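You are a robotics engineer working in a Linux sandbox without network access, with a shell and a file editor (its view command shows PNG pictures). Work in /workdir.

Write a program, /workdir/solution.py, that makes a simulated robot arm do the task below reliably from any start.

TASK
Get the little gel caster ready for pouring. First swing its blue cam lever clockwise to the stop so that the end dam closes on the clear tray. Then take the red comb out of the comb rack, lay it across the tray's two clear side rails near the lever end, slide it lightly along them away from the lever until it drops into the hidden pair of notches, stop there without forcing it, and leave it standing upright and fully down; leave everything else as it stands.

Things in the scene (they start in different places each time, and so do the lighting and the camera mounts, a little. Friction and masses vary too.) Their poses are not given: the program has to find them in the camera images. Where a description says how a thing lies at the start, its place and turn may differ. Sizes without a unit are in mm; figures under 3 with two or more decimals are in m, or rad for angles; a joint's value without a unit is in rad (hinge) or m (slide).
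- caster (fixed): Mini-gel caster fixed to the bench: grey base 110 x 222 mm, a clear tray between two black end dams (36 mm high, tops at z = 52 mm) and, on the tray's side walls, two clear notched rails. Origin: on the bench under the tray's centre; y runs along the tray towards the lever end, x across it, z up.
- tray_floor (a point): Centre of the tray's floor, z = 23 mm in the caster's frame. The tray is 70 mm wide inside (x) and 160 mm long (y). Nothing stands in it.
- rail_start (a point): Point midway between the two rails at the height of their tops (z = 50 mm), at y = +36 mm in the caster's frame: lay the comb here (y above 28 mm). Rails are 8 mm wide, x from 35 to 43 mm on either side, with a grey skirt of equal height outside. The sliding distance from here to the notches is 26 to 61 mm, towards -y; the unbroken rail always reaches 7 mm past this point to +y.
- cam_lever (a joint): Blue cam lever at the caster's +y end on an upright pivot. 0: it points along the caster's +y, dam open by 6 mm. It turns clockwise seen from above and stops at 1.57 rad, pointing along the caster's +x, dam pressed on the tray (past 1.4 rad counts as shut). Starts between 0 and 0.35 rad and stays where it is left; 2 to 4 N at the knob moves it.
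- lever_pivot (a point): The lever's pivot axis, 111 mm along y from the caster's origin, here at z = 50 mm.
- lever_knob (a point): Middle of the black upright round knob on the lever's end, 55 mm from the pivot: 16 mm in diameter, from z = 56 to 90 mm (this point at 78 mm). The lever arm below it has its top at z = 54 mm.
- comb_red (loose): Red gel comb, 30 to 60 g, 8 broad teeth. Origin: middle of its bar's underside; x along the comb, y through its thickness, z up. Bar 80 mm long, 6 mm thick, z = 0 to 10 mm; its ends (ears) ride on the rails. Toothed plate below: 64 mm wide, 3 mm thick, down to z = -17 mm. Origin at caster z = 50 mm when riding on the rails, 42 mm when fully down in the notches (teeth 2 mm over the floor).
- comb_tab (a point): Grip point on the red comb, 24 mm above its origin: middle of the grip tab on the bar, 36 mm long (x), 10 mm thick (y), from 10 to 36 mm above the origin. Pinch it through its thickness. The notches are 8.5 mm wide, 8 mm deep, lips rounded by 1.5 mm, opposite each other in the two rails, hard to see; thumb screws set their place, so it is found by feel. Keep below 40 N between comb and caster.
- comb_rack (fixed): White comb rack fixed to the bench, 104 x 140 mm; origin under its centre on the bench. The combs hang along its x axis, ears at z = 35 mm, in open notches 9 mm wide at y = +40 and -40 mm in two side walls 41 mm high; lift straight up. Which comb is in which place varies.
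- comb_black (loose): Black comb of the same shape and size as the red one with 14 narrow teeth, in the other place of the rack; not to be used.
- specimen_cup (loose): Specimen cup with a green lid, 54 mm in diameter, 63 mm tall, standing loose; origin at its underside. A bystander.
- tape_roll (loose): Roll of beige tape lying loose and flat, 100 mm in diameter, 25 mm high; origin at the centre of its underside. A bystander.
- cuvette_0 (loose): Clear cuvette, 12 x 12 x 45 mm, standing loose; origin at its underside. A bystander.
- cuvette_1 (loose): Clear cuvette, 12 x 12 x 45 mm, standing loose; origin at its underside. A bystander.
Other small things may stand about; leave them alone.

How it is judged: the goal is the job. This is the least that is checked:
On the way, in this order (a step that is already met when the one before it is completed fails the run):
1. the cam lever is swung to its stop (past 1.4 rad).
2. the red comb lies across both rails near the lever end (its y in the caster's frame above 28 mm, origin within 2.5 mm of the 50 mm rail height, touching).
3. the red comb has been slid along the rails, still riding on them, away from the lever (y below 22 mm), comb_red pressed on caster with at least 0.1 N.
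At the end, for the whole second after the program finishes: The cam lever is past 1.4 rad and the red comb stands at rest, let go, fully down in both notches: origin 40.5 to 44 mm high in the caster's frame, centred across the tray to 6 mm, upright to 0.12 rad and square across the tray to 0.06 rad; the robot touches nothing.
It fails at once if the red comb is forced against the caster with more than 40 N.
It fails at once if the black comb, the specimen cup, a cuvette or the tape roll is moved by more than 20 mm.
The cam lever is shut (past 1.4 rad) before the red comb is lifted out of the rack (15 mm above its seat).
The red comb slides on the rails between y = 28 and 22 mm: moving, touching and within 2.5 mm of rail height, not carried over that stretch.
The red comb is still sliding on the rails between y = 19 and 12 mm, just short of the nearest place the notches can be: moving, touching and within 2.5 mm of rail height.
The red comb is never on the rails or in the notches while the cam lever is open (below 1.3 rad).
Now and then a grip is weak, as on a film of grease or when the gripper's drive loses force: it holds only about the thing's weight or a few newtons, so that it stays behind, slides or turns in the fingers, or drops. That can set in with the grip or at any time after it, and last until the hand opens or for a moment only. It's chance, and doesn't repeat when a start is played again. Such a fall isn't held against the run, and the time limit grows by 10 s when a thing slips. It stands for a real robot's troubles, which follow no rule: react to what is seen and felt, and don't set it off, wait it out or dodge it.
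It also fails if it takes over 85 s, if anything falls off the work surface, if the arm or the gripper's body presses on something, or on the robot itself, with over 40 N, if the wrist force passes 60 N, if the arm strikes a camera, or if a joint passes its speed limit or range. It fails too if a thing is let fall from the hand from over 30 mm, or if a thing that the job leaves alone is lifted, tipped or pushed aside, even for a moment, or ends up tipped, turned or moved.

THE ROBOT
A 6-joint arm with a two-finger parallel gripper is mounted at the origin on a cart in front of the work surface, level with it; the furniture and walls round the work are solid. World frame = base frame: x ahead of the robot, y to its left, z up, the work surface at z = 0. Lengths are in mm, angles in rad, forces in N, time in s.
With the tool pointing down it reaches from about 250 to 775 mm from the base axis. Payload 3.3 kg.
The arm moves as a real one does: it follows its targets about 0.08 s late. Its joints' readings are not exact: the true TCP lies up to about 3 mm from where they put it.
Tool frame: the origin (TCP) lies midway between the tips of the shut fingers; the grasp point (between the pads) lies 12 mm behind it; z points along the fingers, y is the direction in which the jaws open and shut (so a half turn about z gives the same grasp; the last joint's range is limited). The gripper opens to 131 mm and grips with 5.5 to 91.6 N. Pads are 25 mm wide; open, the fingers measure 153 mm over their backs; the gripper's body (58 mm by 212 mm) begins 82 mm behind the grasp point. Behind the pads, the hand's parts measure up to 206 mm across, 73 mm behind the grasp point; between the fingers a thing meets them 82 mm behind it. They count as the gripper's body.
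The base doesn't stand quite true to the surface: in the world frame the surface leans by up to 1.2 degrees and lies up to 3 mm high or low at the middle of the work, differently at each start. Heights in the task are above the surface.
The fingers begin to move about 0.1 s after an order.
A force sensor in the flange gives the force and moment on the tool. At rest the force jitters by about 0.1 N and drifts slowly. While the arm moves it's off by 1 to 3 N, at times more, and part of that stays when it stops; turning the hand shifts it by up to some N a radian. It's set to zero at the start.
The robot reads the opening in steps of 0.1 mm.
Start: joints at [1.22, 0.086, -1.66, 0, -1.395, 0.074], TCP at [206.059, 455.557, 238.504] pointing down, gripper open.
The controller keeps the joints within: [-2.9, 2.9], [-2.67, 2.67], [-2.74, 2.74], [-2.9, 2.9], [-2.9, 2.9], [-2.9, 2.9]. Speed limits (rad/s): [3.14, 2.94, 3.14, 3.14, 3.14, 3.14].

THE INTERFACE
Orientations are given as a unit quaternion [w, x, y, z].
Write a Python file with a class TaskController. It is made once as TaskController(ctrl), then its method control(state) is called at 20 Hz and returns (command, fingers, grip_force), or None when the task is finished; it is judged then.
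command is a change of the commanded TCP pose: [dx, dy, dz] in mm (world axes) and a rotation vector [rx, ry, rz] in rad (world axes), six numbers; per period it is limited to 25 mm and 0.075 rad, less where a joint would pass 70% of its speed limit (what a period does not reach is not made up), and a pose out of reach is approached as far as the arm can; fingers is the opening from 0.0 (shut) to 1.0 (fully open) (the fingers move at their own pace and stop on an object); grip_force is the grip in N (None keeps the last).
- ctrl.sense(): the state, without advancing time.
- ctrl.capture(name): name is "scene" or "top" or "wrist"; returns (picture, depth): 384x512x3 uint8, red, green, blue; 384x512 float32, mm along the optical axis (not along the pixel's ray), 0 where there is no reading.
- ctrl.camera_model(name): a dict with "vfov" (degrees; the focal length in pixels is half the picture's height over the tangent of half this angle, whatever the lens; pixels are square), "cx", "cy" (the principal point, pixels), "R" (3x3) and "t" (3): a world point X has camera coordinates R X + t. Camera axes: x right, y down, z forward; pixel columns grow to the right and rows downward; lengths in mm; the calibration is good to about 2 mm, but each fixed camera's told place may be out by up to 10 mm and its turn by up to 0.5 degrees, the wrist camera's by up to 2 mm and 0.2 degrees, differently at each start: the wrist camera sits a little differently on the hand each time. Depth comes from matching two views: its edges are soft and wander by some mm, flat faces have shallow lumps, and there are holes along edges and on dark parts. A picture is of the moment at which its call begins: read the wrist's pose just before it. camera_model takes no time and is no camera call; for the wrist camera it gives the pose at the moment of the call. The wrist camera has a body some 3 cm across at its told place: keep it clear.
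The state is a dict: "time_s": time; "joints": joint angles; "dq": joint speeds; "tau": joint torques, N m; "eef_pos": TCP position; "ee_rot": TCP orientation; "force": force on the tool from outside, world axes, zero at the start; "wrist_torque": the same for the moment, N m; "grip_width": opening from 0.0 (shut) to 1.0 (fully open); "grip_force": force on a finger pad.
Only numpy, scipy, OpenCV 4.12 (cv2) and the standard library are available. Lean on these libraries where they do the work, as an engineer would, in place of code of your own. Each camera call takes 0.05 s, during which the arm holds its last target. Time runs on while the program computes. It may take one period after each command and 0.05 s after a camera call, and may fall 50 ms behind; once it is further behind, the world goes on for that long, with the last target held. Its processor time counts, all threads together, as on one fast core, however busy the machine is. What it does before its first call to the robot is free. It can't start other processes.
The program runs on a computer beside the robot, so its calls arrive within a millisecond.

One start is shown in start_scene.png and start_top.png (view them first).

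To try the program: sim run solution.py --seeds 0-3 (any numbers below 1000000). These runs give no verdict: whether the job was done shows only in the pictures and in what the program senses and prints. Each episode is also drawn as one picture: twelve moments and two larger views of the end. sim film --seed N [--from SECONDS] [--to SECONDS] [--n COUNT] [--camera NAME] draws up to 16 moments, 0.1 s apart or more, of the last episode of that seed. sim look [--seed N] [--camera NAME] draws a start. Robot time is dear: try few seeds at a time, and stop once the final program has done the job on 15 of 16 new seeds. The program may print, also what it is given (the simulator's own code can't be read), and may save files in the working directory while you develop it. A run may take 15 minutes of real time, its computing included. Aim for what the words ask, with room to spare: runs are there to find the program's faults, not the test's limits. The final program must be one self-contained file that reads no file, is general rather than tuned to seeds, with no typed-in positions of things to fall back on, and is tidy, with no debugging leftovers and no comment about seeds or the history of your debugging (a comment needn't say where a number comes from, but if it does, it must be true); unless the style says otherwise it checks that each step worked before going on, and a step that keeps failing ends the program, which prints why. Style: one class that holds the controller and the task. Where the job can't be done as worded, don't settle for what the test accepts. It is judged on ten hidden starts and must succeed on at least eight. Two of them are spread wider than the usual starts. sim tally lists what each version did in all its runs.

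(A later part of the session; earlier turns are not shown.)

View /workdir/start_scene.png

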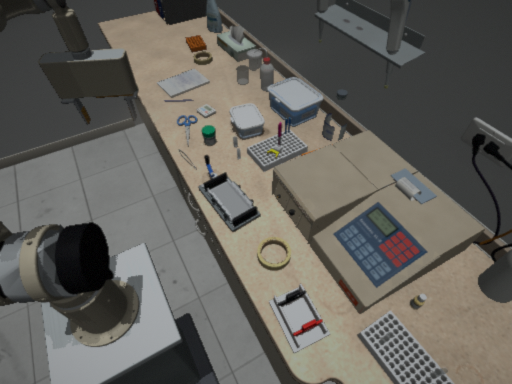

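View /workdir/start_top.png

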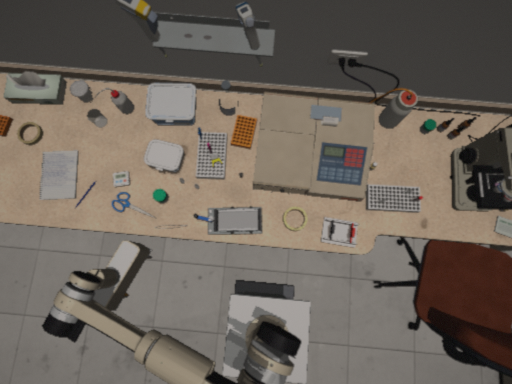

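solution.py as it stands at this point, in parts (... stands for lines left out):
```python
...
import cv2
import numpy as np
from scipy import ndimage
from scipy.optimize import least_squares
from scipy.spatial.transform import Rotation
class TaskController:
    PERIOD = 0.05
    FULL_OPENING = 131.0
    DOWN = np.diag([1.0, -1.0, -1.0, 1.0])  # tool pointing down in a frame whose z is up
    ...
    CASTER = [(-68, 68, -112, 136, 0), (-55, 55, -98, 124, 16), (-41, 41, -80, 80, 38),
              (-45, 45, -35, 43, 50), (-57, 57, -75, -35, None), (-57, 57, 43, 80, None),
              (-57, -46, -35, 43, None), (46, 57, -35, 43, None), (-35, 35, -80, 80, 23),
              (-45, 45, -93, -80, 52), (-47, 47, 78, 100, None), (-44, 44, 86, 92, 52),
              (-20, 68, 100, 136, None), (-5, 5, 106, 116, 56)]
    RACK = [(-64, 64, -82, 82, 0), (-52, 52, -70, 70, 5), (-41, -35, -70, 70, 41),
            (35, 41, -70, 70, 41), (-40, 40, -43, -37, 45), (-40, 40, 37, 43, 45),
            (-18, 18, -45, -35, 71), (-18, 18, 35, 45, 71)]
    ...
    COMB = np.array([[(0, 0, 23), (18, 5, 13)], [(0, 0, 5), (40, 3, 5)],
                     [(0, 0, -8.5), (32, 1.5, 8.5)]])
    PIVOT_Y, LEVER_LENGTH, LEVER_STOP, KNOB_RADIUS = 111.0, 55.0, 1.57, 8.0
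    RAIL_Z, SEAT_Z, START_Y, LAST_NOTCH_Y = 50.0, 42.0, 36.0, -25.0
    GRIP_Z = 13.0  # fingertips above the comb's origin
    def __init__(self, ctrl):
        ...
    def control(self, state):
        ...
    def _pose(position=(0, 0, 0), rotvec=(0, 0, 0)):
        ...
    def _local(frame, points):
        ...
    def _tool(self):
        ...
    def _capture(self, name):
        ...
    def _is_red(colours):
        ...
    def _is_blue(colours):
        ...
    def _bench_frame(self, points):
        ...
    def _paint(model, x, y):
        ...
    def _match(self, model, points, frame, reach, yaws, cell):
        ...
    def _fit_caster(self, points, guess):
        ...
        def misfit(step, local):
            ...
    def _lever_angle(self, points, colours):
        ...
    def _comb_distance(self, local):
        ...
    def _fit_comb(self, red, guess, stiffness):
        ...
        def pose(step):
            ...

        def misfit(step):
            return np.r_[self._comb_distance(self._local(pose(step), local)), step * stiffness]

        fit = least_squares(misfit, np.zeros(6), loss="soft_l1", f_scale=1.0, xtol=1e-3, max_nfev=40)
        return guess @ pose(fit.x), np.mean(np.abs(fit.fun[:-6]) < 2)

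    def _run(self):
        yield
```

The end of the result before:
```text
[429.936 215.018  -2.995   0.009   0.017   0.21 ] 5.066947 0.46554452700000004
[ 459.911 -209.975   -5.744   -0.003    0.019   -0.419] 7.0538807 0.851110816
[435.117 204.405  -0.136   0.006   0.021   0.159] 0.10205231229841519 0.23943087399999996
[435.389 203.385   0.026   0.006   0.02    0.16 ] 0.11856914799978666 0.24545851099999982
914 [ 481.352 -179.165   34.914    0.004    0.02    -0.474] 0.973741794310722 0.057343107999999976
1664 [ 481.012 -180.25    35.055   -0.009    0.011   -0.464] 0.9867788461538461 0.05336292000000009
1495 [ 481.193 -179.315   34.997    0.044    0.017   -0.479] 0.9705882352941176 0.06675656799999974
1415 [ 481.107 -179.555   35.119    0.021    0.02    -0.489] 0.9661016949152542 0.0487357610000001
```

```bash
cd /workdir; python3 - <<'E'
s=open('solution.py').read()
s=s[:s.index('    def _run(self):')]
s+='''    # ------------------------------------------------------------------ motion

    def _step(self, goal):
        """Command one period's move to `goal`."""
        turn = Rotation.from_matrix(goal[:3, :3] @ self.target[:3, :3].T).as_rotvec()
        command = np.r_[goal[:3, 3] - self.target[:3, 3], turn]
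        self.target = goal.copy()
        yield command, self.opening / self.FULL_OPENING, self.grip

    def _wait(self, seconds):
        """Hold still; returns the mean force over the second half of the wait."""
        forces = []
        for _ in range(round(seconds / self.PERIOD)):
            yield from self._step(self.target)
            forces.append(self.state["force"])
        return np.mean(forces[len(forces) // 2:], axis=0)

    def _move(self, goal, speed=350.0, limit=20.0):
        """Smooth straight move; False if it was cut short by a force above `limit`."""
        start, zero = self.target, self.state["force"]
        shift = goal[:3, 3] - start[:3, 3]
        turn = Rotation.from_matrix(goal[:3, :3] @ start[:3, :3].T).as_rotvec()
        distance = np.linalg.norm(shift)
        duration = max(1.5 * distance / speed, 1.3 * np.linalg.norm(turn), np.sqrt(distance / 150), 0.15)
        for u in np.linspace(0, 1, int(duration / self.PERIOD) + 2)[1:]:
            share = u * u * (3 - 2 * u)
            pose = self._pose(rotvec=share * turn) @ start
            pose[:3, 3] = start[:3, 3] + share * shift
            yield from self._step(pose)
            if np.linalg.norm(self.state["force"] - zero) > limit:
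                yield from self._step(self._tool())
                return False
        return True

    def _go(self, goal, speed=350.0):
        if not (yield from self._move(goal, speed)):
            raise RuntimeError("the hand met something on its way")

    def _raised(self, pose, height):
        return self._pose((0, 0, max(0.0, height - pose[2, 3]))) @ pose

    def _hand(self, frame, x=0.0, y=0.0, z=0.0, yaw=0.0):
        return frame @ self._pose((x, y, z), (0, 0, yaw)) @ self.DOWN

    @staticmethod
    def _outward(frame):
        """0 or a half turn: the yaw in `frame` that keeps the wrist camera on the side away from the base."""
        return 0.0 if frame[:2, 0] @ frame[:2, 3] > 0 else np.pi

    def _look(self, frame, y, z):
        """Wrist view with the camera straight above (0, y) of `frame` and the fingertips at height z."""
        model = self.ctrl.camera_model("wrist")
        mount = self._local(self._tool(), -model["t"] @ model["R"])
        self.opening = self.FULL_OPENING
        yield from self._go(self._hand(frame, 0, y, z, self._outward(frame)) @ self._pose((-mount[0], -mount[1], 0)))
        yield from self._wait(0.3)
        return self._capture("wrist")

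    def _run(self):
        self.target = self._tool()
        P, C = self._capture("top")
        B = self._bench_frame(P) @ self._pose((300, 0, 0))
        cas, e = self._match(self.CASTER, P, B, 600, np.radians(np.arange(0, 360, 6)), 5.0)
        rack, e = self._match(self.RACK, P, B, 600, np.radians(np.arange(-90, 90, 6)), 5.0)
        red = self._local(rack, P[self._is_red(C)])
        side = np.sign(np.median(red[(abs(red[:, 0]) < 45) & (abs(red[:, 1]) < 60), 1]))
        P, C = yield from self._look(cas, 30, 150)
        self.caster = self._fit_caster(P, cas)
        a0 = self._lever_angle(P, C)
        print(self.caster[:3, 3], a0)
        self.tag = 'lever'
        def at(a, z):
            return self._hand(self.caster, self.LEVER_LENGTH * np.sin(a), self.PIVOT_Y + self.LEVER_LENGTH * np.cos(a), z, np.pi / 2 - a)
        self.opening = 28
        yield from self._go(at(a0, 115))
        yield from self._go(at(a0, 70), 100)
        zero = yield from self._wait(0.3)
        a = a0
        while a < 1.9:
            a += (0.6 if a < 1.5 else 0.1) * self.PERIOD
            yield from self._step(at(a, 70))
            f = (self.state["force"] - zero) @ self.target[:3, :3]
            print('L %.3f' % a, np.round(f, 1), round(self.state['grip_width'] * 131, 1))
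            if np.linalg.norm(f) > 12: break
        yield from self._move(at(a - 0.1, 70), limit=40)
        yield from self._go(self._raised(self.target, 130))
        P, C = yield from self._look(self.caster, 20, 130)
        self.caster = self._fit_caster(P, self.caster)
        print(self.caster[:3, 3], self._lever_angle(P, C))
        g = rack @ self._pose((0, 40 * side, 35))
        yield from self._go(self._raised(self.target, 150))
        for z in (100, 60):
            P, C = yield from self._look(g, 0, z)
            red = P[self._is_red(C)]
            L = self._local(g, red); red = red[(abs(L[:, 0]) < 70) & (abs(L[:, 1]) < 40)]
            g[:2, 3] = np.median(red, 0)[:2]
            g, q = self._fit_comb(red, g, np.array([.05, .05, .05, 3, 3, .1]))
            print(g[:3, 3], q)
        self.opening = 30
        self.tag = 'grasp'
        yield from self._go(self._hand(g, z=50))
        yield from self._wait(0.2)
        yield from self._go(self._hand(g, z=self.GRIP_Z), 80)
        zero = yield from self._wait(0.3)
        self.opening = 0
        f = yield from self._wait(0.7)
        print('grip', f - zero, self.state['grip_width'] * 131, self.state['grip_force'])
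        def inhand():
            tool = self._tool()
            P, C = self._capture('wrist')
            red = self._local(tool, P[self._is_red(C)])
            red = red[np.linalg.norm(red, axis=1) < 70]
            h, q = self._fit_comb(red, self._pose((0, 0, self.GRIP_Z)) @ self.DOWN, np.array([.05, .05, .05, 5, .05, 5]))
            print('inhand', len(red), h[:3, 3], Rotation.from_matrix((h @ self.DOWN)[:3, :3]).as_rotvec(), q)
            return h
        inhand()
        yield from self._go(self._hand(g, z=90), 150)
        yield from self._wait(0.2)
        inhand()
        yield from self._go(self._hand(self.caster, 0, 38, 125))
        yield from self._go(self._hand(self.caster, 0, 38, 90))
        yield from self._wait(0.3)
        inhand()
        yield from self._go(self._hand(self.caster, 0, 38, 68), 60)
        zero = yield from self._wait(0.3)
        self.tag = 'lay'
        z, y = 68, 38
        def rep(t):
            f = (self.state["force"] - zero) @ self.caster[:3, :3]
            print(t, '%.2f %.2f' % (y, z), np.round(self._local(self.caster, self.state['eef_pos']), 2), np.round(f, 1), np.round(self.state['wrist_torque'] @ self.caster[:3, :3], 3))
            return f
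        while z > 55:
            z -= 0.12
            yield from self._step(self._hand(self.caster, 0, y, z))
            if rep('D')[2] > 6: break
        for i in range(8):
            yield from self._step(self.target); rep('H')
        inhand()
        z0 = z
        while y > -30 and z > z0 - 2.5:
            y -= 0.25
            yield from self._step(self._hand(self.caster, 0, y, z))
            f = rep('S')
            z += 0.025 * (f[2] - 4)
            if abs(f[1]) > 9: break
        while z > z0 - 11:
            yield from self._step(self._hand(self.caster, 0, y, z))
            f = rep('N')
            z += 0.03 * (f[2] - 6); y += 0.02 * f[1]
            if f[2] > 5 and z < z0 - 7: break
        inhand()
        self.opening = 30
        yield from self._wait(0.5)
        yield from self._go(self._raised(self.target, 130))
        P, C = yield from self._look(self.caster, y, 110)
        g, q = self._fit_comb(P[self._is_red(C)], self.caster @ self._pose((0, y, 42)), np.array([.05, .05, .05, .5, .05, .05]))
        g = np.linalg.inv(self.caster) @ g
        print(g[:3, 3], Rotation.from_matrix(g[:3, :3]).as_rotvec(), q)
'''
open('solution.py','w').write(s)
E
cat > devtail.py <<'E'


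import pickle, os
np.set_printoptions(precision=3, suppress=True, linewidth=150)
_Base = TaskController
class _Rec:
    def __init__(s, c): s.c = c; s.frames = []; s.m = None
    def camera_model(s, n): s.m = s.c.camera_model(n); return s.m
    def sense(s): return s.c.sense()
    def capture(s, n):
        st = s.c.sense(); p, z = s.c.capture(n); s.frames.append((s.m, p, z, st, n)); return p, z
class TaskController(_Base):
    def __init__(s, ctrl):
        s.rec = _Rec(ctrl); s.log = []; super().__init__(s.rec)
    def control(s, st):
        try: out = super().control(st)
        except Exception:
            import traceback; print(traceback.format_exc()); out = None
        fr=s.steps; names=[]
        while fr is not None and getattr(fr,'gi_frame',None) is not None: names.append(fr.gi_code.co_name); fr=fr.gi_yieldfrom
        s.log.append((st, s.target, s.caster, names))
        if out is None:
            k = 0
            while True:
                try: fd = os.open(f'/workdir/data/run{k}.pkl', os.O_CREAT | os.O_EXCL | os.O_WRONLY); break
                except FileExistsError: k += 1
            with os.fdopen(fd, 'wb') as f: pickle.dump((s.rec.frames, s.log), f)
            print('saved run', k)
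        return out
E
cat solution.py devtail.py > dev.py; sim run dev.py --seeds 1
```

```text
seed 1: ran (41.47 s, 0.62 s of it while the program computed)
  peaks (forces smoothed over 0.04 s; joint_speed as a share of its limit): {'wrist_N': 13.5, 'joint_speed': 0.33}
  printed:
    [436.276 203.697  -0.341] 0.06239495999664245
    L 0.092 [-0.2 -0.4  0.2] 28.1
    L 0.122 [-0.6 -0.7  0.1] 28.1
    L 0.152 [-0.6 -0.9  1.1] 28.1
    L 0.182 [-0.2 -0.2  0.6] 28.1
    L 0.212 [-0.1 -0.   0.6] 28.1
    L 0.242 [-0.2  0.6 -0.1] 28.1
    L 0.272 [ 0.2 -0.3  0.8] 28.1
    L 0.302 [-1.3 -2.   0.1] 28.1
    L 0.332 [-1.1 -3.1 -1.2] 28.1
    L 0.362 [-0.8 -3.1 -1. ] 28.1
    L 0.392 [-1.  -2.9 -0.6] 28.1
    L 0.422 [-1.2 -2.6 -1.2] 28.1
    L 0.452 [-1.1 -3.3 -0.4] 28.1
    L 0.482 [-1.3 -3.3 -0.8] 28.1
    L 0.512 [-2.3 -3.9 -1. ] 28.1
    L 0.542 [-1.6 -2.6 -1.5] 28.1
    L 0.572 [-0.6 -3.2 -0.9] 28.1
    L 0.602 [-0.5 -3.3 -1. ] 28.1
    L 0.632 [-0.3 -3.7 -0.7] 28.1
    L 0.662 [-0.5 -3.8 -1.3] 28.1
    L 0.692 [-0.8 -3.  -0.5] 28.1
    L 0.722 [-1.3 -4.1  0.1] 28.1
    L 0.752 [-0.6 -4.2 -0.6] 28.1
    L 0.782 [-0.1 -3.2 -0.4] 28.1
    L 0.812 [-0.9 -2.9  0.4] 28.1
    L 0.842 [-0.2 -4.1 -0.1] 28.1
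    L 0.872 [-0.8 -3.7  0.1] 28.1
    L 0.902 [-0.8 -3.7 -0.1] 28.1
    L 0.932 [-1.5 -3.7 -0.8] 28.1
    L 0.962 [-0.9 -3.1 -0.4] 28.1
    L 0.992 [-0.3 -4.   1.3] 28.1
    L 1.022 [ 0.3 -4.5  2. ] 28.1
    L 1.052 [-0.1 -3.4  1.2] 28.1
    L 1.082 [ 0.9 -4.8  0.9] 28.1
    L 1.112 [ 1.3 -4.2  1.8] 28.1
    L 1.142 [ 1.3 -4.1  1.5] 28.1
    L 1.172 [ 0.3 -4.2  1.1] 28.1
    L 1.202 [ 0.9 -4.8  1.3] 28.1
    L 1.232 [-0.7 -4.1  1.9] 28.1
    L 1.262 [-1.9 -2.8  2.9] 28.1
    L 1.292 [-3.5 -1.4  2.9] 28.1
    L 1.322 [-4.2 -2.4  2.8] 28.1
    L 1.352 [-5.3 -1.2  2.8] 28.1
    L 1.382 [-5.5 -1.9  0.2] 28.1
    L 1.412 [-4.1 -1.6 -2.7] 28.1
    L 1.442 [-4.  -2.3 -2.5] 28.1
    L 1.472 [-2.7 -2.4 -1.7] 28.1
    L 1.502 [-2.2 -2.5 -1.7] 28.1
    L 1.507 [-1.3 -2.  -0.2] 28.1
    L 1.512 [-1.2 -2.1 -0.7] 28.1
    L 1.517 [-1.6 -2.3  0.8] 28.1
    L 1.522 [-1.8 -3.2  1.8] 28.1
    L 1.527 [-1.9 -2.3  2.8] 28.1
    L 1.532 [-2.4 -1.7  2.4] 28.1
    L 1.537 [-3.1 -1.8  2.3] 28.1
    L 1.542 [-3.3 -1.9  3.2] 28.1
    L 1.547 [-3.3 -1.9  2.8] 28.1
    L 1.552 [-3.1 -1.9  2.7] 28.1
    L 1.557 [-3.3 -2.2  3.3] 28.1
    L 1.562 [-3.8 -2.   3.3] 28.1
    L 1.567 [-4.1 -1.8  2.6] 28.1
    L 1.572 [-3.5 -1.1  3.1] 28.1
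    L 1.577 [-3.8 -1.3  2.9] 28.1
    L 1.582 [-4.  -1.7  3.4] 28.1
    L 1.587 [-3.4 -1.7  3.3] 28.1
    L 1.592 [-3.9 -1.9  3.3] 28.1
    L 1.597 [-3.7 -1.8  3.2] 28.1
    L 1.602 [-3.9 -1.7  3. ] 28.1
    L 1.607 [-3.7 -1.4  3.3] 28.1
    L 1.612 [-3.3 -1.4  3.2] 28.1
    L 1.617 [-3.  -1.9  3.1] 28.1
    L 1.622 [-3.1 -1.3  2.7] 28.1
    L 1.627 [-3.2 -1.3  3. ] 28.1
    L 1.632 [-3.3 -1.6  3.2] 28.1
    L 1.637 [-2.7 -1.8  3.2] 28.1
    L 1.642 [-2.4 -1.5  3.3] 28.1
    L 1.647 [-2.3 -1.5  3. ] 28.1
    L 1.652 [-2.1 -1.8  2.3] 28.1
    L 1.657 [-1.8 -1.7  2.1] 28.1
    L 1.662 [-1.7 -2.1  2.2] 28.1
    L 1.667 [-1.8 -2.7  2.3] 28.1
    L 1.672 [-2.  -1.8  2. ] 28.1
    L 1.677 [-2.3 -5.4  3.2] 28.1
    L 1.682 [-2.1 -6.7  3.6] 28.1
    L 1.687 [-2.4 -7.8  4.6] 28.1
    L 1.692 [-2.8 -9.1  3.8] 28.1
    L 1.697 [ -3.6 -10.3   3.9] 28.1
    L 1.702 [ -4.1 -11.1   4.4] 28.2
    [436.25  203.831  -0.19 ] 1.5625063195144742
    [ 481.061 -180.708   34.627] 0.9868421052631579
    [ 480.937 -180.602   34.714] 0.9814585908529048
    grip [ 0.019  0.056 -0.628] 9.814514407684099 39.89516794681549
    inhand 1893 [ 0.146 -1.862 12.08 ] [-0.003 -0.01   0.009] 0.9788806758183738
    inhand 1881 [ 0.22  -1.004 12.098] [ 0.007 -0.009 -0.006] 0.9564293304994687
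    inhand 1882 [ 0.168 -1.802 12.162] [-0.002 -0.01   0.005] 0.9617428267800212
    D 38.00 67.88 [-0.08 37.9  67.96] [-0.  -0.2 -0.1] [ 0.002 -0.024 -0.022]
    D 38.00 67.76 [-0.09 37.91 67.96] [ 0.  -0.  -0.2] [ 0.002 -0.022 -0.018]
    D 38.00 67.64 [-0.03 37.93 67.97] [ 0.1 -0.1 -0. ] [-0.008 -0.012 -0.007]
    D 38.00 67.52 [ 0.17 38.01 67.98] [ 0.1 -0.3 -0.2] [-0.003 -0.024 -0.014]
    D 38.00 67.40 [ 0.25 38.06 67.97] [-0.1 -0.1 -0.2] [-0.007 -0.007  0.   ]
    D 38.00 67.28 [ 0.32 38.1  67.98] [ 0.1 -0.1 -0. ] [-0.    -0.02  -0.001]
    D 38.00 67.16 [ 0.4  38.11 67.97] [ 0.2 -0.2 -0. ] [-0.002 -0.013 -0.01 ]
    D 38.00 67.04 [ 0.48 38.15 67.96] [ 0.2 -0.1 -0.1] [ 0.003 -0.012  0.004]
    D 38.00 66.92 [ 0.56 38.18 67.98] [ 0.2 -0.  -0.1] [ 0.005 -0.008 -0.013]
    D 38.00 66.80 [ 0.63 38.21 67.96] [ 0.1  0.2 -0.1] [-0.003 -0.018 -0.008]
    D 38.00 66.68 [ 0.69 38.23 67.93] [ 0.2  0.3 -0. ] [ 0.011 -0.01  -0.006]
    D 38.00 66.56 [ 0.6  38.2  67.82] [ 0.2  0.5 -0.1] [-0.001 -0.012 -0.012]
    D 38.00 66.44 [ 0.5  38.15 67.66] [ 0.1  0.1 -0.2] [ 0.002 -0.013 -0.004]
    D 38.00 66.32 [ 0.4  38.11 67.4 ] [ 0.2 -0.2 -0.1] [-0.019 -0.013 -0.015]
    D 38.00 66.20 [ 0.31 38.06 67.12] [ 0.6 -0.2 -0.2] [-0.008 -0.022 -0.006]
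    D 38.00 66.08 [ 0.28 38.04 66.88] [ 0.2  0.1 -0.2] [-0.007 -0.017 -0.019]
    D 38.00 65.96 [ 0.23 38.01 66.67] [ 0.  -0.1 -0.2] [-0.001 -0.022 -0.008]
    D 38.00 65.84 [ 0.24 38.01 66.51] [ 0.1 -0.3 -0.1] [ 0.01  -0.017 -0.018]
    D 38.00 65.72 [ 0.22 38.01 66.36] [ 0.2  0.  -0.1] [ 0.006 -0.016 -0.011]
    D 38.00 65.60 [ 0.22 38.   66.22] [ 0.2 -0.   0.1] [-0.002 -0.019 -0.009]
    D 38.00 65.48 [ 0.22 38.   66.11] [ 0.4 -0.1 -0.2] [-0.013 -0.014  0.002]
    D 38.00 65.36 [ 0.22 37.99 65.97] [-0.1  0.2 -0.3] [ 0.005 -0.012 -0.011]
    D 38.00 65.24 [ 0.23 38.   65.86] [ 0.2 -0.   0. ] [ 0.008 -0.008 -0.01 ]
    D 38.00 65.12 [ 0.22 37.98 65.72] [ 0.  -0.1 -0.2] [-0.01  -0.014 -0.007]
    D 38.00 65.00 [ 0.22 37.99 65.6 ] [ 0.1 -0.1 -0.3] [-0.012 -0.01  -0.003]
    D 38.00 64.88 [ 0.21 37.98 65.48] [ 0.4 -0.  -0.2] [-0.006 -0.019 -0.008]
    D 38.00 64.76 [ 0.22 37.99 65.37] [ 0.2 -0.4 -0. ] [-0.02  -0.028 -0.001]
    D 38.00 64.64 [ 0.16 38.09 65.23] [ 0.1  0.1 -0.2] [-0.002 -0.006 -0.   ]
    D 38.00 64.52 [ 0.13 38.16 65.11] [ 0.1 -0.2 -0.3] [ 0.003 -0.019  0.002]
    D 38.00 64.40 [ 0.11 38.21 64.98] [ 0.5  0.3 -0.1] [ 0.006 -0.004 -0.001]
    D 38.00 64.28 [ 0.12 38.23 64.88] [ 0.3  0.2 -0.5] [-0.002 -0.006  0.003]
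    D 38.00 64.16 [ 0.11 38.25 64.75] [ 0.3  0.  -0.4] [-0.004 -0.009 -0.008]
    D 38.00 64.04 [ 0.12 38.24 64.63] [ 0.2 -0.2 -0.5] [-0.016 -0.012 -0.004]
    D 38.00 63.92 [ 0.11 38.25 64.51] [ 0.   0.2 -0.3] [ 0.003 -0.019 -0.009]
    D 38.00 63.80 [ 0.1  38.25 64.38] [-0.   0.3 -0.2] [-0.012 -0.014 -0.019]
    D 38.00 63.68 [ 0.12 38.23 64.28] [-0.1 -0.1 -0.1] [-0.003 -0.028 -0.013]
    D 38.00 63.56 [ 0.11 38.24 64.15] [-0.1 -0.4 -0.3] [-0.014 -0.017 -0.01 ]
    D 38.00 63.44 [ 0.12 38.23 64.03] [ 0.2  0.1 -0.3] [ 0.004 -0.008 -0.018]
    D 38.00 63.32 [ 0.1  38.23 63.9 ] [ 0.   0.2 -0.3] [ 0.014 -0.019 -0.012]
    D 38.00 63.20 [ 0.11 38.22 63.78] [-0.1  0.  -0.2] [-0.005 -0.014 -0.005]
    D 38.00 63.08 [ 0.13 38.22 63.67] [ 0.1  0.3 -0.5] [-0.004 -0.007 -0.019]
    D 38.00 62.96 [ 0.11 38.22 63.54] [-0.1  0.  -0.3] [ 0.013 -0.02  -0.006]
    D 38.00 62.84 [ 0.11 38.21 63.42] [ 0.1  0.1 -0.4] [-0.008 -0.021 -0.013]
    D 38.00 62.72 [ 0.13 38.22 63.31] [ 0.1  0.1 -0.2] [-0.003 -0.006 -0.002]
    D 38.00 62.60 [ 0.12 38.22 63.2 ] [ 0.2  0.4 -0.2] [ 0.005 -0.01  -0.011]
    D 38.00 62.48 [ 0.12 38.21 63.07] [ 0.3 -0.  -0.3] [ 0.001 -0.014 -0.008]
    D 38.00 62.36 [ 0.12 38.21 62.95] [ 0.   0.2 -0.2] [ 0.006 -0.02  -0.003]
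    D 38.00 62.24 [ 0.11 38.21 62.84] [-0.3  0.1  0.8] [-0.009  0.009 -0.006]
    D 38.00 62.12 [ 0.12 38.21 62.78] [-0.7  0.1  2.1] [ 0.002  0.069 -0.007]
    D 38.00 62.00 [ 0.14 38.22 62.76] [-0.9 -0.1  2.6] [-0.025  0.093 -0.019]
    D 38.00 61.88 [ 0.21 38.24 62.72] [-1.  -0.5  3.3] [-0.069  0.117 -0.019]
    D 38.00 61.76 [ 0.28 38.26 62.68] [-1.2 -0.7  4.5] [-0.116  0.143 -0.012]
    D 38.00 61.64 [ 0.31 38.26 62.67] [-1.8 -0.6  6.4] [-0.107  0.239 -0.012]
    H 38.00 61.64 [ 0.29 38.26 62.62] [-2.1 -0.6  7.6] [-0.143  0.314 -0.018]
    H 38.00 61.64 [ 0.3  38.27 62.63] [-2.  -0.4  7.5] [-0.153  0.349 -0.027]
    H 38.00 61.64 [ 0.31 38.27 62.63] [-2.  -0.8  7.8] [-0.13   0.332 -0.02 ]
    H 38.00 61.64 [ 0.3  38.29 62.63] [-1.9 -0.6  7.7] [-0.136  0.335 -0.007]
    H 38.00 61.64 [ 0.3  38.27 62.62] [-2.3 -0.7  7.7] [-0.139  0.345 -0.026]
    H 38.00 61.64 [ 0.29 38.28 62.62] [-2.4 -0.5  7.6] [-0.153  0.351 -0.016]
    H 38.00 61.64 [ 0.3  38.25 62.62] [-2.3 -0.6  7.7] [-0.14  0.35 -0.02]
    H 38.00 61.64 [ 0.29 38.28 62.62] [-2.2 -0.5  7.7] [-0.144  0.333 -0.019]
    inhand 1892 [ 0.28  -1.487 12.066] [ 0.004 -0.005  0.001] 0.9714587737843552
    S 37.75 61.64 [ 0.3  38.27 62.63] [-2.1 -0.4  7.6] [-0.134  0.341 -0.029]
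    S 37.50 61.73 [ 0.29 38.28 62.61] [-2.  -0.6  7.8] [-0.16   0.354 -0.039]
    S 37.25 61.82 [ 0.31 38.26 62.63] [-2.1 -0.4  7.7] [-0.142  0.343 -0.056]
    S 37.00 61.92 [ 0.27 38.26 62.6 ] [-1.2  0.2  9.2] [-0.013  0.132 -0.061]
    S 36.75 62.05 [ 0.27 38.26 62.59] [-1.3  0.   9.1] [ 0.004  0.131 -0.079]
    S 36.50 62.17 [ 0.25 38.24 62.58] [-1.3  0.3  9. ] [-0.011  0.14  -0.101]
    S 36.25 62.30 [ 0.25 38.26 62.58] [-1.  0.  9.] [-0.001  0.113 -0.088]
    S 36.00 62.42 [ 0.27 38.26 62.6 ] [-0.8  0.1  9.2] [-0.015  0.071 -0.084]
    S 35.75 62.56 [ 0.25 38.24 62.58] [-0.4  0.4  9.7] [ 0.062 -0.041 -0.106]
    S 35.50 62.70 [ 0.24 38.25 62.56] [ 0.   0.5 10.4] [ 0.124 -0.126 -0.115]
    S 35.25 62.86 [ 0.24 38.24 62.57] [ 0.1  0.3 10.3] [ 0.103 -0.141 -0.107]
    S 35.00 63.01 [ 0.25 38.24 62.57] [-0.1  0.4 10.4] [ 0.101 -0.117 -0.118]
    S 34.75 63.17 [ 0.25 38.23 62.57] [ 0.   0.5 10.4] [ 0.114 -0.115 -0.111]
    S 34.50 63.33 [ 0.27 38.16 62.55] [-0.5  2.1 10.4] [ 0.561  0.008 -0.053]
    S 34.25 63.49 [ 0.29 38.08 62.56] [-0.6  2.9 10.5] [ 0.709  0.053 -0.014]
    S 34.00 63.66 [ 0.35 37.95 62.57] [-0.7  3.4 10.6] [ 0.78   0.044 -0.006]
    S 33.75 63.82 [ 0.37 37.79 62.55] [-0.7  3.7 11.6] [ 0.903 -0.045  0.008]
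    S 33.50 64.01 [ 0.39 37.58 62.58] [-0.2  3.3  9.2] [ 0.727 -0.093 -0.004]
    S 33.25 64.14 [ 0.4  37.31 62.62] [0.6 2.7 8.2] [ 0.643 -0.204  0.005]
    S 33.00 64.25 [ 0.35 37.   62.62] [0.4 2.5 7.3] [ 0.582 -0.209  0.005]
    S 32.75 64.33 [ 0.31 36.69 62.62] [0.5 2.3 7. ] [ 0.533 -0.205  0.013]
    S 32.50 64.40 [ 0.32 36.42 62.65] [0.2 2.  7.2] [ 0.51  -0.209 -0.016]
    S 32.25 64.48 [ 0.3  36.15 62.67] [0.1 2.2 6.6] [ 0.479 -0.195  0.003]
    S 32.00 64.55 [ 0.28 35.86 62.66] [0.1 1.6 6.7] [ 0.431 -0.186 -0.009]
    S 31.75 64.62 [ 0.26 35.6  62.67] [0.1 1.4 6. ] [ 0.397 -0.182 -0.014]
    S 31.50 64.67 [ 0.23 35.32 62.67] [0.1 1.4 5.8] [ 0.371 -0.193 -0.008]
    S 31.25 64.71 [ 0.23 35.05 62.68] [0.1 1.6 5.6] [ 0.344 -0.185  0.002]
    S 31.00 64.75 [ 0.2  34.78 62.69] [-0.1  1.4  5.1] [ 0.321 -0.19  -0.004]
    S 30.75 64.78 [ 0.2  34.51 62.69] [0.1 1.5 5.1] [ 0.281 -0.178 -0.006]
    S 30.50 64.81 [ 0.17 34.21 62.7 ] [0.1 1.4 5.1] [ 0.293 -0.18   0.01 ]
    S 30.25 64.84 [ 0.17 33.8  62.74] [0.2 1.3 3.2] [ 0.313 -0.199  0.034]
    S 30.00 64.81 [ 0.14 33.16 62.86] [0.1 0.4 0.9] [ 0.093 -0.072 -0.009]
    S 29.75 64.74 [ 0.03 32.36 62.95] [ 0.4 -0.1 -0.4] [-0.001 -0.025 -0.016]
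    S 29.50 64.63 [-0.24 31.51 63.14] [-0.2  0.1 -0.7] [-0.009  0.008 -0.012]
    S 29.25 64.51 [-0.32 30.81 63.4 ] [ 0.  -0.  -0.3] [ 0.004  0.002 -0.014]
    S 29.00 64.40 [-0.18 30.26 63.69] [-0.2  0.2 -0.5] [-0.003 -0.003  0.005]
    S 28.75 64.29 [-0.02 29.83 63.94] [ 0.1  0.3 -0.5] [-0.005 -0.006  0.009]
    S 28.50 64.18 [ 0.12 29.44 64.13] [-0.2  0.2 -0.8] [-0.005 -0.01  -0.002]
    S 28.25 64.06 [ 0.16 29.08 64.22] [-0.1 -0.1 -0.4] [-0.003 -0.012 -0.006]
    S 28.00 63.95 [ 0.17 28.74 64.22] [-0.3  0.2 -0.6] [-0.002 -0.004 -0.005]
    S 27.75 63.83 [ 0.13 28.43 64.19] [ 0.1  0.2 -0.3] [-0.012 -0.003 -0.014]
    S 27.50 63.72 [ 0.07 28.11 64.11] [ 0.  -0.  -0.2] [ 0.01  -0.017 -0.002]
    S 27.25 63.62 [ 0.01 27.81 64.05] [-0.   0.4 -0.5] [-0.001 -0.006 -0.008]
    S 27.00 63.50 [-0.07 27.53 63.97] [-0.2  0.4 -0.3] [-0.011 -0.01   0.001]
    S 26.75 63.39 [-0.14 27.25 63.89] [-0.1  0.3 -0.1] [ 0.001 -0.03  -0.002]
    S 26.50 63.29 [-0.22 26.97 63.79] [-0.2  0.5 -0.6] [ 0.006 -0.023 -0.013]
    S 26.25 63.18 [-0.31 26.7  63.69] [-0.1  0.4 -0.6] [ 0.    -0.015 -0.014]
    S 26.00 63.06 [-0.38 26.43 63.61] [ 0.1  0.5 -0.6] [-0.007 -0.02   0.003]
    S 25.75 62.95 [-0.47 26.13 63.5 ] [ 0.1  0.4 -0.2] [ 0.004 -0.013 -0.02 ]
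    S 25.50 62.84 [-0.55 25.86 63.4 ] [ 0.3  0.1 -0.3] [-0.006 -0.021 -0.003]
    S 25.25 62.74 [-0.65 25.57 63.28] [ 0.4  0.3 -0.2] [-0.004 -0.024 -0.004]
    S 25.00 62.63 [-0.75 25.29 63.16] [ 0.3  0.4 -0.5] [ 0.007 -0.016 -0.007]
    S 24.75 62.52 [-0.83 25.02 63.07] [ 0.4  0.6 -0.5] [-0.001 -0.013 -0.007]
    S 24.50 62.40 [-0.89 24.75 62.99] [0.2 0.3 0.7] [ 0.07  -0.053  0.009]
    S 24.25 62.32 [-0.7  24.58 62.97] [0.  0.1 1.2] [ 0.054  0.043 -0.01 ]
    S 24.00 62.25 [-0.48 24.44 62.93] [-0.2 -0.   1.3] [ 0.059  0.049 -0.002]
    S 23.75 62.18 [-0.33 24.27 62.88] [-0.5  0.2  2. ] [0.094 0.052 0.003]
    S 23.50 62.13 [-0.17 24.1  62.86] [-0.4  0.4  2.6] [0.119 0.061 0.017]
    S 23.25 62.10 [-0.06 23.91 62.82] [-0.6  0.4  3.2] [0.169 0.064 0.006]
    S 23.00 62.08 [ 0.01 23.71 62.79] [-0.9  0.6  3. ] [0.197 0.046 0.023]
    S 22.75 62.05 [ 0.1  23.49 62.76] [-0.8  1.1  3.3] [0.237 0.028 0.037]
    S 22.50 62.04 [ 0.22 23.28 62.78] [-0.3  0.2  3.3] [ 0.102 -0.114 -0.008]
    S 22.25 62.02 [ 0.3  23.04 62.75] [-0.3  0.9  4. ] [ 0.198 -0.071 -0.008]
    S 22.00 62.02 [ 0.38 22.8  62.76] [0.1 1.1 4.3] [ 0.261 -0.084  0.01 ]
    S 21.75 62.03 [ 0.4  22.56 62.75] [0.  1.4 4.4] [ 0.296 -0.106 -0.011]
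    S 21.50 62.04 [ 0.42 22.33 62.75] [0.1 1.4 4.7] [ 0.317 -0.118 -0.006]
    S 21.25 62.05 [ 0.43 22.09 62.76] [0.1 1.6 4.6] [ 0.365 -0.125  0.014]
    S 21.00 62.07 [ 0.4  21.84 62.75] [0.2 1.6 4.8] [ 0.358 -0.155  0.006]
    S 20.75 62.09 [ 0.37 21.58 62.72] [0.5 1.9 5.1] [ 0.396 -0.17   0.017]
    S 20.50 62.11 [ 0.38 21.34 62.76] [0.6 2.1 4.9] [ 0.366 -0.156 -0.003]
    S 20.25 62.14 [ 0.35 21.08 62.75] [0.6 2.  4.7] [ 0.352 -0.156  0.004]
    S 20.00 62.16 [ 0.35 20.82 62.76] [0.4 2.1 4.9] [ 0.336 -0.157  0.02 ]
    S 19.75 62.18 [ 0.33 20.56 62.76] [0.1 2.  5. ] [ 0.348 -0.17   0.009]
    S 19.50 62.20 [ 0.3  20.29 62.74] [0.1 1.7 4.8] [ 0.347 -0.18  -0.016]
    S 19.25 62.22 [ 0.29 20.05 62.76] [0.1 1.6 4.8] [ 0.342 -0.161 -0.003]
    S 19.00 62.24 [ 0.28 19.78 62.76] [0.  2.1 5. ] [ 0.326 -0.166  0.008]
    S 18.75 62.27 [ 0.24 19.52 62.75] [0.1 1.9 5. ] [ 0.335 -0.159 -0.001]
    S 18.50 62.29 [ 0.23 19.27 62.75] [0.1 1.7 4.8] [ 0.328 -0.169 -0.008]
    S 18.25 62.31 [ 0.23 19.02 62.77] [0.2 1.7 4.9] [ 0.326 -0.164  0.001]
    S 18.00 62.34 [ 0.21 18.76 62.76] [0.5 1.5 5. ] [ 0.304 -0.185  0.006]
    S 17.75 62.36 [ 0.21 18.41 62.77] [0.1 1.3 4.7] [ 0.279 -0.133  0.   ]
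    S 17.50 62.38 [ 0.22 18.07 62.77] [0.5 1.5 4.8] [ 0.288 -0.149 -0.001]
    S 17.25 62.40 [ 0.21 17.8  62.77] [0.2 1.4 4.8] [ 0.271 -0.17   0.001]
    S 17.00 62.42 [ 0.2  17.55 62.77] [-0.2  1.3  4.3] [ 0.238 -0.166  0.008]
    S 16.75 62.43 [ 0.2  17.27 62.79] [-0.1  1.1  4. ] [ 0.232 -0.157 -0.011]
    S 16.50 62.42 [ 0.19 17.   62.78] [0.1 1.1 4.5] [ 0.211 -0.174  0.009]
    S 16.25 62.44 [ 0.19 16.74 62.79] [0.  0.7 4.3] [ 0.209 -0.17  -0.   ]
    S 16.00 62.44 [ 0.16 16.48 62.77] [0.2 1.1 4.2] [ 0.186 -0.15  -0.001]
    S 15.75 62.45 [ 0.17 16.22 62.79] [-0.   0.9  3.6] [ 0.168 -0.166 -0.019]
    S 15.50 62.44 [ 0.15 15.95 62.81] [-0.1  0.8  4. ] [ 0.15  -0.185  0.007]
    S 15.25 62.44 [ 0.14 15.7  62.8 ] [-0.3  0.8  3.9] [ 0.158 -0.168 -0.002]
    S 15.00 62.44 [ 0.13 15.45 62.79] [-0.1  0.8  3.7] [ 0.118 -0.172 -0.003]
    S 14.75 62.43 [ 0.12 15.2  62.8 ] [-0.   1.   3.6] [ 0.101 -0.167 -0.01 ]
    S 14.50 62.42 [ 0.11 14.93 62.8 ] [0.2 0.9 3.6] [ 0.108 -0.166  0.004]
    S 14.25 62.41 [ 0.1  14.68 62.79] [-0.1  0.9  3.7] [ 0.107 -0.163  0.006]
    S 14.00 62.40 [ 0.11 14.44 62.81] [0.3 0.7 3.8] [ 0.085 -0.175  0.006]
    S 13.75 62.40 [ 0.08 14.2  62.81] [0.4 1.  3.5] [ 0.092 -0.168  0.008]
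    S 13.50 62.39 [ 0.08 13.96 62.81] [0.5 0.8 3.6] [ 0.077 -0.176  0.021]
    S 13.25 62.38 [ 0.07 13.7  62.81] [0.3 0.7 3.5] [ 0.077 -0.176 -0.003]
    S 13.00 62.36 [ 0.06 13.45 62.81] [0.3 0.7 3.7] [ 0.081 -0.172  0.023]
    S 12.75 62.36 [ 0.04 13.2  62.8 ] [0.3 0.6 4.1] [ 0.088 -0.177  0.001]
    S 12.50 62.36 [ 0.06 12.95 62.82] [0.2 1.  3.8] [ 0.084 -0.182  0.004]
    S 12.25 62.36 [ 0.01 12.7  62.79] [0.3 1.1 4. ] [ 0.086 -0.184  0.003]
    S 12.00 62.35 [ 0.02 12.45 62.81] [-0.2  1.   3.5] [ 0.077 -0.189  0.002]
    S 11.75 62.34 [ 0.01 12.21 62.81] [0.1 0.5 4. ] [ 0.079 -0.197  0.002]
    S 11.50 62.34 [-0.01 11.95 62.81] [0.  0.5 4.2] [ 0.102 -0.191  0.006]
    S 11.25 62.35 [-0.02 11.7  62.81] [0.5 0.4 4.1] [ 0.094 -0.192  0.008]
    S 11.00 62.35 [-0.03 11.46 62.82] [0.4 0.5 4. ] [ 0.095 -0.192 -0.005]
    S 10.75 62.35 [-0.04 11.21 62.82] [0.1 0.5 4. ] [ 0.073 -0.2    0.004]
    S 10.50 62.35 [-0.04 10.94 62.82] [0.3 0.7 4.3] [ 0.084 -0.191 -0.002]
    S 10.25 62.36 [ 0.01 10.74 62.81] [-0.2  0.8  4.3] [ 0.143 -0.08   0.002]
    S 10.00 62.36 [ 0.09 10.55 62.82] [-0.2  1.1  4.4] [ 0.179 -0.129 -0.016]
    S 9.75 62.37 [ 0.12 10.33 62.81] [-0.1  1.2  4.4] [ 0.179 -0.165  0.003]
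    S 9.50 62.38 [ 0.13 10.07 62.81] [0.1 1.  4.3] [ 0.176 -0.155 -0.006]
    S 9.25 62.39 [ 0.14  9.82 62.82] [-0.   1.1  4.2] [ 0.175 -0.171 -0.012]
    S 9.00 62.39 [ 0.13  9.58 62.82] [0.  1.1 4.3] [ 0.162 -0.169 -0.006]
    S 8.75 62.40 [ 0.12  9.31 62.82] [0.2 0.7 4.4] [ 0.15  -0.184 -0.007]
    S 8.50 62.41 [ 0.11  9.05 62.81] [-0.1  0.8  4.1] [ 0.162 -0.177 -0.018]
    S 8.25 62.41 [ 0.11  8.79 62.82] [-0.   0.7  4.4] [ 0.156 -0.176 -0.01 ]
    S 8.00 62.42 [ 0.1   8.53 62.82] [-0.2  0.6  4. ] [ 0.143 -0.171 -0.015]
    S 7.75 62.42 [ 0.09  8.27 62.83] [-0.2  0.9  3.8] [ 0.117 -0.174  0.016]
    S 7.50 62.42 [ 0.08  8.02 62.81] [-0.2  0.6  3.7] [ 0.14  -0.168 -0.   ]
    S 7.25 62.41 [ 0.08  7.78 62.82] [-0.5  0.7  3.9] [ 0.125 -0.153 -0.007]
    S 7.00 62.41 [ 0.08  7.55 62.82] [-0.1  0.6  3.9] [ 0.144 -0.159 -0.002]
    S 6.75 62.40 [ 0.1   7.29 62.82] [-0.5  0.9  4.2] [ 0.154 -0.166 -0.003]
    S 6.50 62.41 [ 0.1   7.06 62.82] [-0.3  1.   4.3] [ 0.153 -0.169 -0.021]
    S 6.25 62.42 [ 0.11  6.78 62.84] [-0.   1.   3.7] [ 0.132 -0.157  0.002]
    S 6.00 62.41 [ 0.12  6.44 62.83] [-0.2  1.1  3.8] [ 0.128 -0.166  0.007]
    S 5.75 62.40 [ 0.13  6.18 62.85] [-0.1  1.1  3.8] [ 0.138 -0.176  0.004]
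    S 5.50 62.40 [ 0.11  5.93 62.84] [0.1 0.8 3.8] [ 0.118 -0.151 -0.004]
    S 5.25 62.39 [ 0.1   5.68 62.83] [-0.   0.8  3.6] [ 0.121 -0.179  0.014]
    S 5.00 62.38 [ 0.09  5.42 62.84] [-0.1  1.   4.2] [ 0.127 -0.167  0.001]
    S 4.75 62.39 [ 0.08  5.18 62.83] [-0.4  0.7  4. ] [ 0.118 -0.175 -0.003]
    S 4.50 62.39 [ 0.1   4.93 62.85] [-0.3  0.7  4.2] [ 0.11  -0.171 -0.008]
    S 4.25 62.39 [ 0.09  4.69 62.82] [-0.8  0.7  4.3] [ 0.151 -0.082 -0.005]
    S 4.00 62.40 [ 0.19  4.5  62.83] [-0.2  1.2  3.9] [ 0.187 -0.113 -0.002]
    S 3.75 62.40 [ 0.21  4.26 62.85] [-0.3  1.3  4. ] [ 0.174 -0.15   0.019]
    S 3.50 62.40 [ 0.2   4.01 62.84] [-0.2  1.2  4.3] [ 0.172 -0.166 -0.002]
    S 3.25 62.41 [ 0.21  3.76 62.85] [-0.3  1.1  4. ] [ 0.18  -0.159  0.003]
    S 3.00 62.41 [ 0.2   3.49 62.84] [-0.1  0.9  4. ] [ 0.167 -0.165  0.004]
    S 2.75 62.41 [ 0.19  3.25 62.84] [-0.4  1.   3.8] [ 0.161 -0.182 -0.006]
    S 2.50 62.40 [ 0.2   3.01 62.87] [-0.1  0.9  4. ] [ 0.169 -0.177 -0.004]
    S 2.25 62.40 [ 0.16  2.74 62.84] [-0.3  1.   4.3] [ 0.161 -0.17  -0.01 ]
    S 2.00 62.41 [ 0.17  2.48 62.85] [-0.5  1.2  4.3] [ 0.146 -0.178 -0.005]
    S 1.75 62.42 [ 0.15  2.22 62.85] [0.1 1.2 4. ] [ 0.146 -0.169 -0.001]
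    S 1.50 62.42 [ 0.14  1.97 62.86] [0.2 1.  4.1] [ 0.145 -0.177 -0.011]
    S 1.25 62.42 [ 0.12  1.73 62.85] [0.1 0.7 4.2] [ 0.143 -0.173  0.   ]
    S 1.00 62.42 [ 0.11  1.47 62.84] [-0.3  0.8  4.4] [ 0.121 -0.181  0.001]
    S 0.75 62.43 [ 0.1   1.22 62.86] [-0.4  0.6  4.3] [ 0.124 -0.185 -0.001]
    S 0.50 62.44 [ 0.09  0.97 62.85] [-0.3  0.9  4.1] [ 0.114 -0.176 -0.009]
    S 0.25 62.45 [ 0.08  0.71 62.85] [-0.5  0.7  3.8] [ 0.1   -0.172 -0.007]
    S 0.00 62.44 [ 0.07  0.45 62.85] [-0.3  0.7  4.1] [ 0.086 -0.19   0.003]
    S -0.25 62.44 [ 0.06  0.21 62.87] [-0.3  0.6  4.2] [ 0.09  -0.185  0.009]
    S -0.50 62.45 [ 0.03 -0.05 62.86] [0.2 0.4 4. ] [ 0.074 -0.181 -0.004]
    S -0.75 62.45 [ 0.04 -0.3  62.85] [-0.1  0.4  3.9] [ 0.084 -0.166 -0.005]
    S -1.00 62.44 [ 0.06 -0.52 62.85] [-0.5  0.4  4. ] [ 0.089 -0.117 -0.004]
    S -1.25 62.44 [ 0.17 -0.72 62.87] [-0.4  0.8  3.8] [ 0.172 -0.111  0.011]
    S -1.50 62.44 [ 0.18 -0.95 62.86] [-0.1  0.9  3.8] [ 0.14  -0.15  -0.004]
    S -1.75 62.43 [ 0.19 -1.2  62.86] [-0.3  0.9  3.7] [ 0.162 -0.154  0.   ]
    S -2.00 62.43 [ 0.19 -1.44 62.86] [-0.5  1.2  3.9] [ 0.155 -0.156  0.002]
    S -2.25 62.42 [ 0.17 -1.69 62.86] [-0.2  0.9  3.9] [ 0.174 -0.17  -0.001]
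    S -2.50 62.42 [ 0.17 -1.95 62.87] [-0.1  1.   3.7] [ 0.183 -0.16  -0.003]
    S -2.75 62.41 [ 0.15 -2.19 62.86] [0.1 0.9 3.9] [ 0.17  -0.161 -0.004]
    S -3.00 62.41 [ 0.15 -2.44 62.86] [0.3 1.  3.8] [ 0.18  -0.146  0.007]
    S -3.25 62.41 [ 0.17 -2.68 62.87] [0.1 1.1 3.8] [ 0.201 -0.167  0.019]
    S -3.50 62.40 [ 0.17 -2.93 62.87] [-0.1  1.2  3.7] [ 0.212 -0.152  0.01 ]
    S -3.75 62.39 [ 0.17 -3.18 62.87] [-0.4  1.2  4.2] [ 0.231 -0.155  0.003]
    S -4.00 62.40 [ 0.15 -3.42 62.84] [-0.   0.8  3.9] [ 0.23  -0.152  0.006]
    S -4.25 62.40 [ 0.15 -3.66 62.85] [-0.1  1.1  3.8] [ 0.239 -0.148  0.003]
    S -4.50 62.39 [ 0.15 -3.92 62.85] [0.1 0.8 4. ] [ 0.259 -0.153  0.015]
    S -4.75 62.39 [ 0.14 -4.16 62.85] [-0.2  1.5  4.1] [ 0.275 -0.137 -0.004]
    S -5.00 62.39 [ 0.16 -4.4  62.85] [0.2 1.2 3.9] [ 0.276 -0.151 -0.002]
    S -5.25 62.39 [ 0.15 -4.64 62.85] [-0.2  1.2  4. ] [ 0.298 -0.154  0.006]
    S -5.50 62.39 [ 0.15 -4.9  62.84] [-0.1  1.5  4.1] [ 0.301 -0.159  0.01 ]
    S -5.75 62.39 [ 0.11 -5.16 62.81] [-0.   1.2  4.2] [ 0.317 -0.148  0.023]
    S -6.00 62.40 [ 0.13 -5.4  62.83] [-0.2  1.1  4.3] [ 0.302 -0.149 -0.007]
    S -6.25 62.41 [ 0.13 -5.66 62.83] [-0.2  1.6  3.9] [ 0.325 -0.155  0.014]
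    S -6.50 62.41 [ 0.12 -5.91 62.83] [-0.2  1.2  4.1] [ 0.32  -0.145 -0.   ]
    S -6.75 62.41 [ 0.1  -6.16 62.82] [0.2 1.4 4.2] [ 0.316 -0.146  0.011]
    S -7.00 62.41 [ 0.09 -6.41 62.82] [-0.1  1.6  4.2] [ 0.335 -0.157  0.016]
    S -7.25 62.42 [ 0.08 -6.68 62.81] [0.  1.6 4.1] [ 0.288 -0.157  0.012]
    S -7.50 62.42 [ 0.05 -6.96 62.77] [0.1 0.5 2.5] [ 0.091 -0.18  -0.01 ]
    S -7.75 62.38 [-0.07 -7.3  62.66] [0.4 0.1 2. ] [ 0.002 -0.148 -0.007]
    S -8.00 62.33 [-0.19 -7.68 62.54] [ 0.1 -0.4  0.5] [-0.085 -0.063 -0.03 ]
    S -8.25 62.24 [-0.36 -8.06 62.36] [ 0.2 -0.3 -0.2] [-0.058 -0.04  -0.008]
    S -8.50 62.14 [-0.52 -8.34 62.21] [ 0.2 -0.  -0.8] [-0.005 -0.019 -0.008]
    S -8.75 62.02 [-0.59 -8.57 62.11] [-0.1 -0.1 -0.3] [-0.005 -0.002 -0.007]
    S -9.00 61.91 [-0.41 -8.75 62.06] [ 0.1 -0.1 -0.1] [ 0.003 -0.022  0.007]
    S -9.25 61.81 [-0.23 -8.93 62.03] [ 0.1 -0.2 -0.2] [ 0.006 -0.023 -0.004]
    S -9.50 61.70 [-0.15 -9.13 62.  ] [ 0.3  0.1 -0.2] [ 0.003 -0.019 -0.004]
    S -9.75 61.60 [-0.09 -9.32 61.94] [ 0.  -0.1 -0.1] [ 0.004 -0.016 -0.011]
    S -10.00 61.50 [-0.06 -9.56 61.86] [-0.1  0.3 -0.1] [ 0.003 -0.015 -0.014]
    S -10.25 61.40 [-0.02 -9.78 61.78] [-0.2  0.1 -0.2] [-0.002 -0.024 -0.012]
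    S -10.50 61.29 [  0.   -10.05  61.7 ] [-0.1  0.2 -0.3] [ 0.002 -0.024 -0.008]
    S -10.75 61.18 [  0.   -10.28  61.59] [ 0.2  0.1 -0.4] [ 0.007 -0.016 -0.012]
    S -11.00 61.07 [  0.04 -10.5   61.52] [-0.1  0.4 -0.2] [-0.003 -0.004 -0.012]
    S -11.25 60.97 [  0.04 -10.76  61.41] [-0.1  0.5 -0.2] [ 0.005 -0.018 -0.008]
    S -11.50 60.86 [  0.06 -11.01  61.32] [-0.4  0.2 -0. ] [ 0.003 -0.009 -0.014]
    S -11.75 60.76 [  0.07 -11.21  61.22] [-0.5  1.6  0.2] [0.406 0.062 0.027]
    S -12.00 60.66 [  0.14 -11.3   61.25] [-1.5  3.7  0.1] [0.803 0.232 0.042]
    S -12.25 60.57 [  0.14 -11.39  61.25] [-1.6  5.2  0.3] [1.141 0.337 0.028]
    S -12.50 60.47 [  0.16 -11.45  61.24] [-2.   6.9  1.3] [1.543 0.464 0.045]
    S -12.75 60.41 [  0.18 -11.53  61.23] [-2.9  8.4  1.9] [1.899 0.617 0.053]
    S -13.00 60.35 [  0.2  -11.59  61.23] [-3.1  9.7  2.3] [2.227 0.717 0.053]
    N -13.00 60.31 [  0.21 -11.61  61.22] [-3.4  9.6  2.4] [2.221 0.717 0.054]
    N -12.81 60.20 [  0.21 -11.61  61.22] [-3.6  9.8  2.8] [2.179 0.75  0.061]
    N -12.61 60.11 [  0.23 -11.6   61.21] [-3.6  9.6  2.5] [2.176 0.784 0.037]
    N -12.42 60.00 [  0.22 -11.61  61.2 ] [-3.8  9.4  2.6] [2.156 0.835 0.059]
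    N -12.23 59.90 [  0.27 -11.58  61.21] [-3.8  9.3  2.2] [2.142 0.841 0.045]
    N -12.05 59.79 [  0.31 -11.59  61.21] [-3.9  9.3  1.9] [2.071 0.879 0.041]
    N -11.86 59.66 [  0.34 -11.58  61.19] [-4.   8.8  1.7] [1.997 0.832 0.057]
    N -11.69 59.54 [  0.46 -11.56  61.21] [-3.5  8.5  1.1] [1.909 0.758 0.061]
    N -11.52 59.39 [  0.55 -11.53  61.2 ] [-3.7  8.   1.1] [1.794 0.769 0.058]
    N -11.36 59.24 [  0.66 -11.51  61.21] [-3.3  7.5  1.1] [1.661 0.696 0.074]
    N -11.21 59.09 [  0.77 -11.48  61.21] [-3.   6.7  0.8] [1.524 0.659 0.083]
    N -11.07 58.94 [  0.88 -11.46  61.2 ] [-3.1  5.9  1. ] [1.42  0.604 0.078]
    N -10.95 58.79 [  0.99 -11.43  61.2 ] [-2.4  5.3  0.6] [1.288 0.556 0.075]
    N -10.85 58.63 [  1.14 -11.39  61.19] [-2.5  5.   0.1] [1.186 0.433 0.073]
    N -10.75 58.45 [  1.24 -11.38  61.15] [-1.8  4.8  0.2] [1.134 0.37  0.05 ]
    N -10.65 58.28 [  1.29 -11.35  61.09] [-1.7  4.8  0.5] [1.113 0.367 0.08 ]
    N -10.55 58.11 [  1.36 -11.32  61.05] [-2.   4.6  0.3] [1.058 0.365 0.073]
    N -10.46 57.94 [  1.43 -11.31  61.01] [-1.7  4.4  0.5] [1.028 0.353 0.079]
    N -10.37 57.77 [  1.51 -11.29  60.98] [-1.8  4.   0.1] [0.982 0.315 0.098]
    N -10.29 57.60 [  1.62 -11.28  60.79] [-0.5  4.1  0.9] [0.968 0.158 0.11 ]
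    N -10.21 57.45 [  1.66 -11.19  60.35] [-0.3  2.7  0.1] [ 0.661 -0.043  0.113]
    N -10.16 57.27 [  1.52 -11.08  59.78] [0.2 1.2 0.1] [ 0.341 -0.076  0.053]
    N -10.14 57.09 [  1.16 -11.01  59.15] [-0.6 -0.  -0.1] [ 0.082 -0.026  0.003]
    N -10.14 56.91 [  0.73 -11.05  58.48] [-0.   0.7  0.4] [ 0.086 -0.038  0.007]
    N -10.12 56.74 [  0.32 -10.98  57.89] [-0.1 -0.5  0. ] [-0.02   0.009 -0.006]
    N -10.13 56.56 [  0.23 -10.82  57.44] [ 0.  -0.1 -0.2] [-0.011 -0.019 -0.013]
    N -10.13 56.37 [  0.19 -10.64  57.14] [-0.1 -0.  -0.5] [-0.001 -0.03  -0.014]
    N -10.13 56.18 [  0.17 -10.49  56.92] [ 0.2  0.1 -0.2] [ 0.005 -0.016 -0.01 ]
    N -10.13 55.99 [  0.18 -10.35  56.74] [ 0.2 -0.3 -0.5] [ 0.003 -0.017 -0.018]
    N -10.14 55.80 [  0.18 -10.23  56.54] [-0.2  0.2 -0.2] [-0.005 -0.01  -0.016]
    N -10.13 55.61 [  0.19 -10.18  56.35] [ 0.   0.2 -0.2] [-0.002 -0.013 -0.021]
    N -10.13 55.42 [  0.16 -10.13  56.14] [ 0.3  0.4 -0.1] [-0.007 -0.012 -0.019]
    N -10.12 55.24 [  0.15 -10.09  55.95] [ 0.3  0.2 -0.2] [ 0.008 -0.011 -0.001]
    N -10.12 55.05 [  0.16 -10.06  55.76] [ 0.1 -0.2 -0.1] [ 0.008 -0.009 -0.02 ]
    N -10.12 54.87 [  0.16 -10.03  55.58] [ 0.2 -0.1 -0.2] [-0.012 -0.004 -0.013]
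    N -10.12 54.69 [  0.14 -10.01  55.38] [ 0.2 -0.  -0.4] [ 0.004 -0.019 -0.002]
    N -10.12 54.49 [  0.14 -10.03  55.2 ] [ 0.4  0.1 -0.2] [-0.002 -0.01  -0.011]
    N -10.12 54.31 [  0.15 -10.01  55.03] [-0.4 -0.1  1.3] [-0.01   0.055 -0.005]
    N -10.12 54.17 [  0.16 -10.03  54.95] [-0.9  0.   3.3] [-0.007  0.118 -0.015]
    N -10.12 54.09 [  0.15 -10.03  54.9 ] [-1.6 -0.7  4.4] [-0.051  0.185 -0.017]
    N -10.14 54.04 [  0.23 -10.    54.9 ] [-1.9 -0.5  5.2] [-0.11   0.267 -0.01 ]
    inhand 1878 [ 0.202 -1.652 12.074] [ 0.    -0.008  0.002] 0.9818956336528222
    [ 0.446 -8.922 42.145] [ 0.007 -0.     0.009] 0.994572591587517
    saved run 0
seed 1 drawn, picture: /workdir/pics/film_3_1.png
1 run
```

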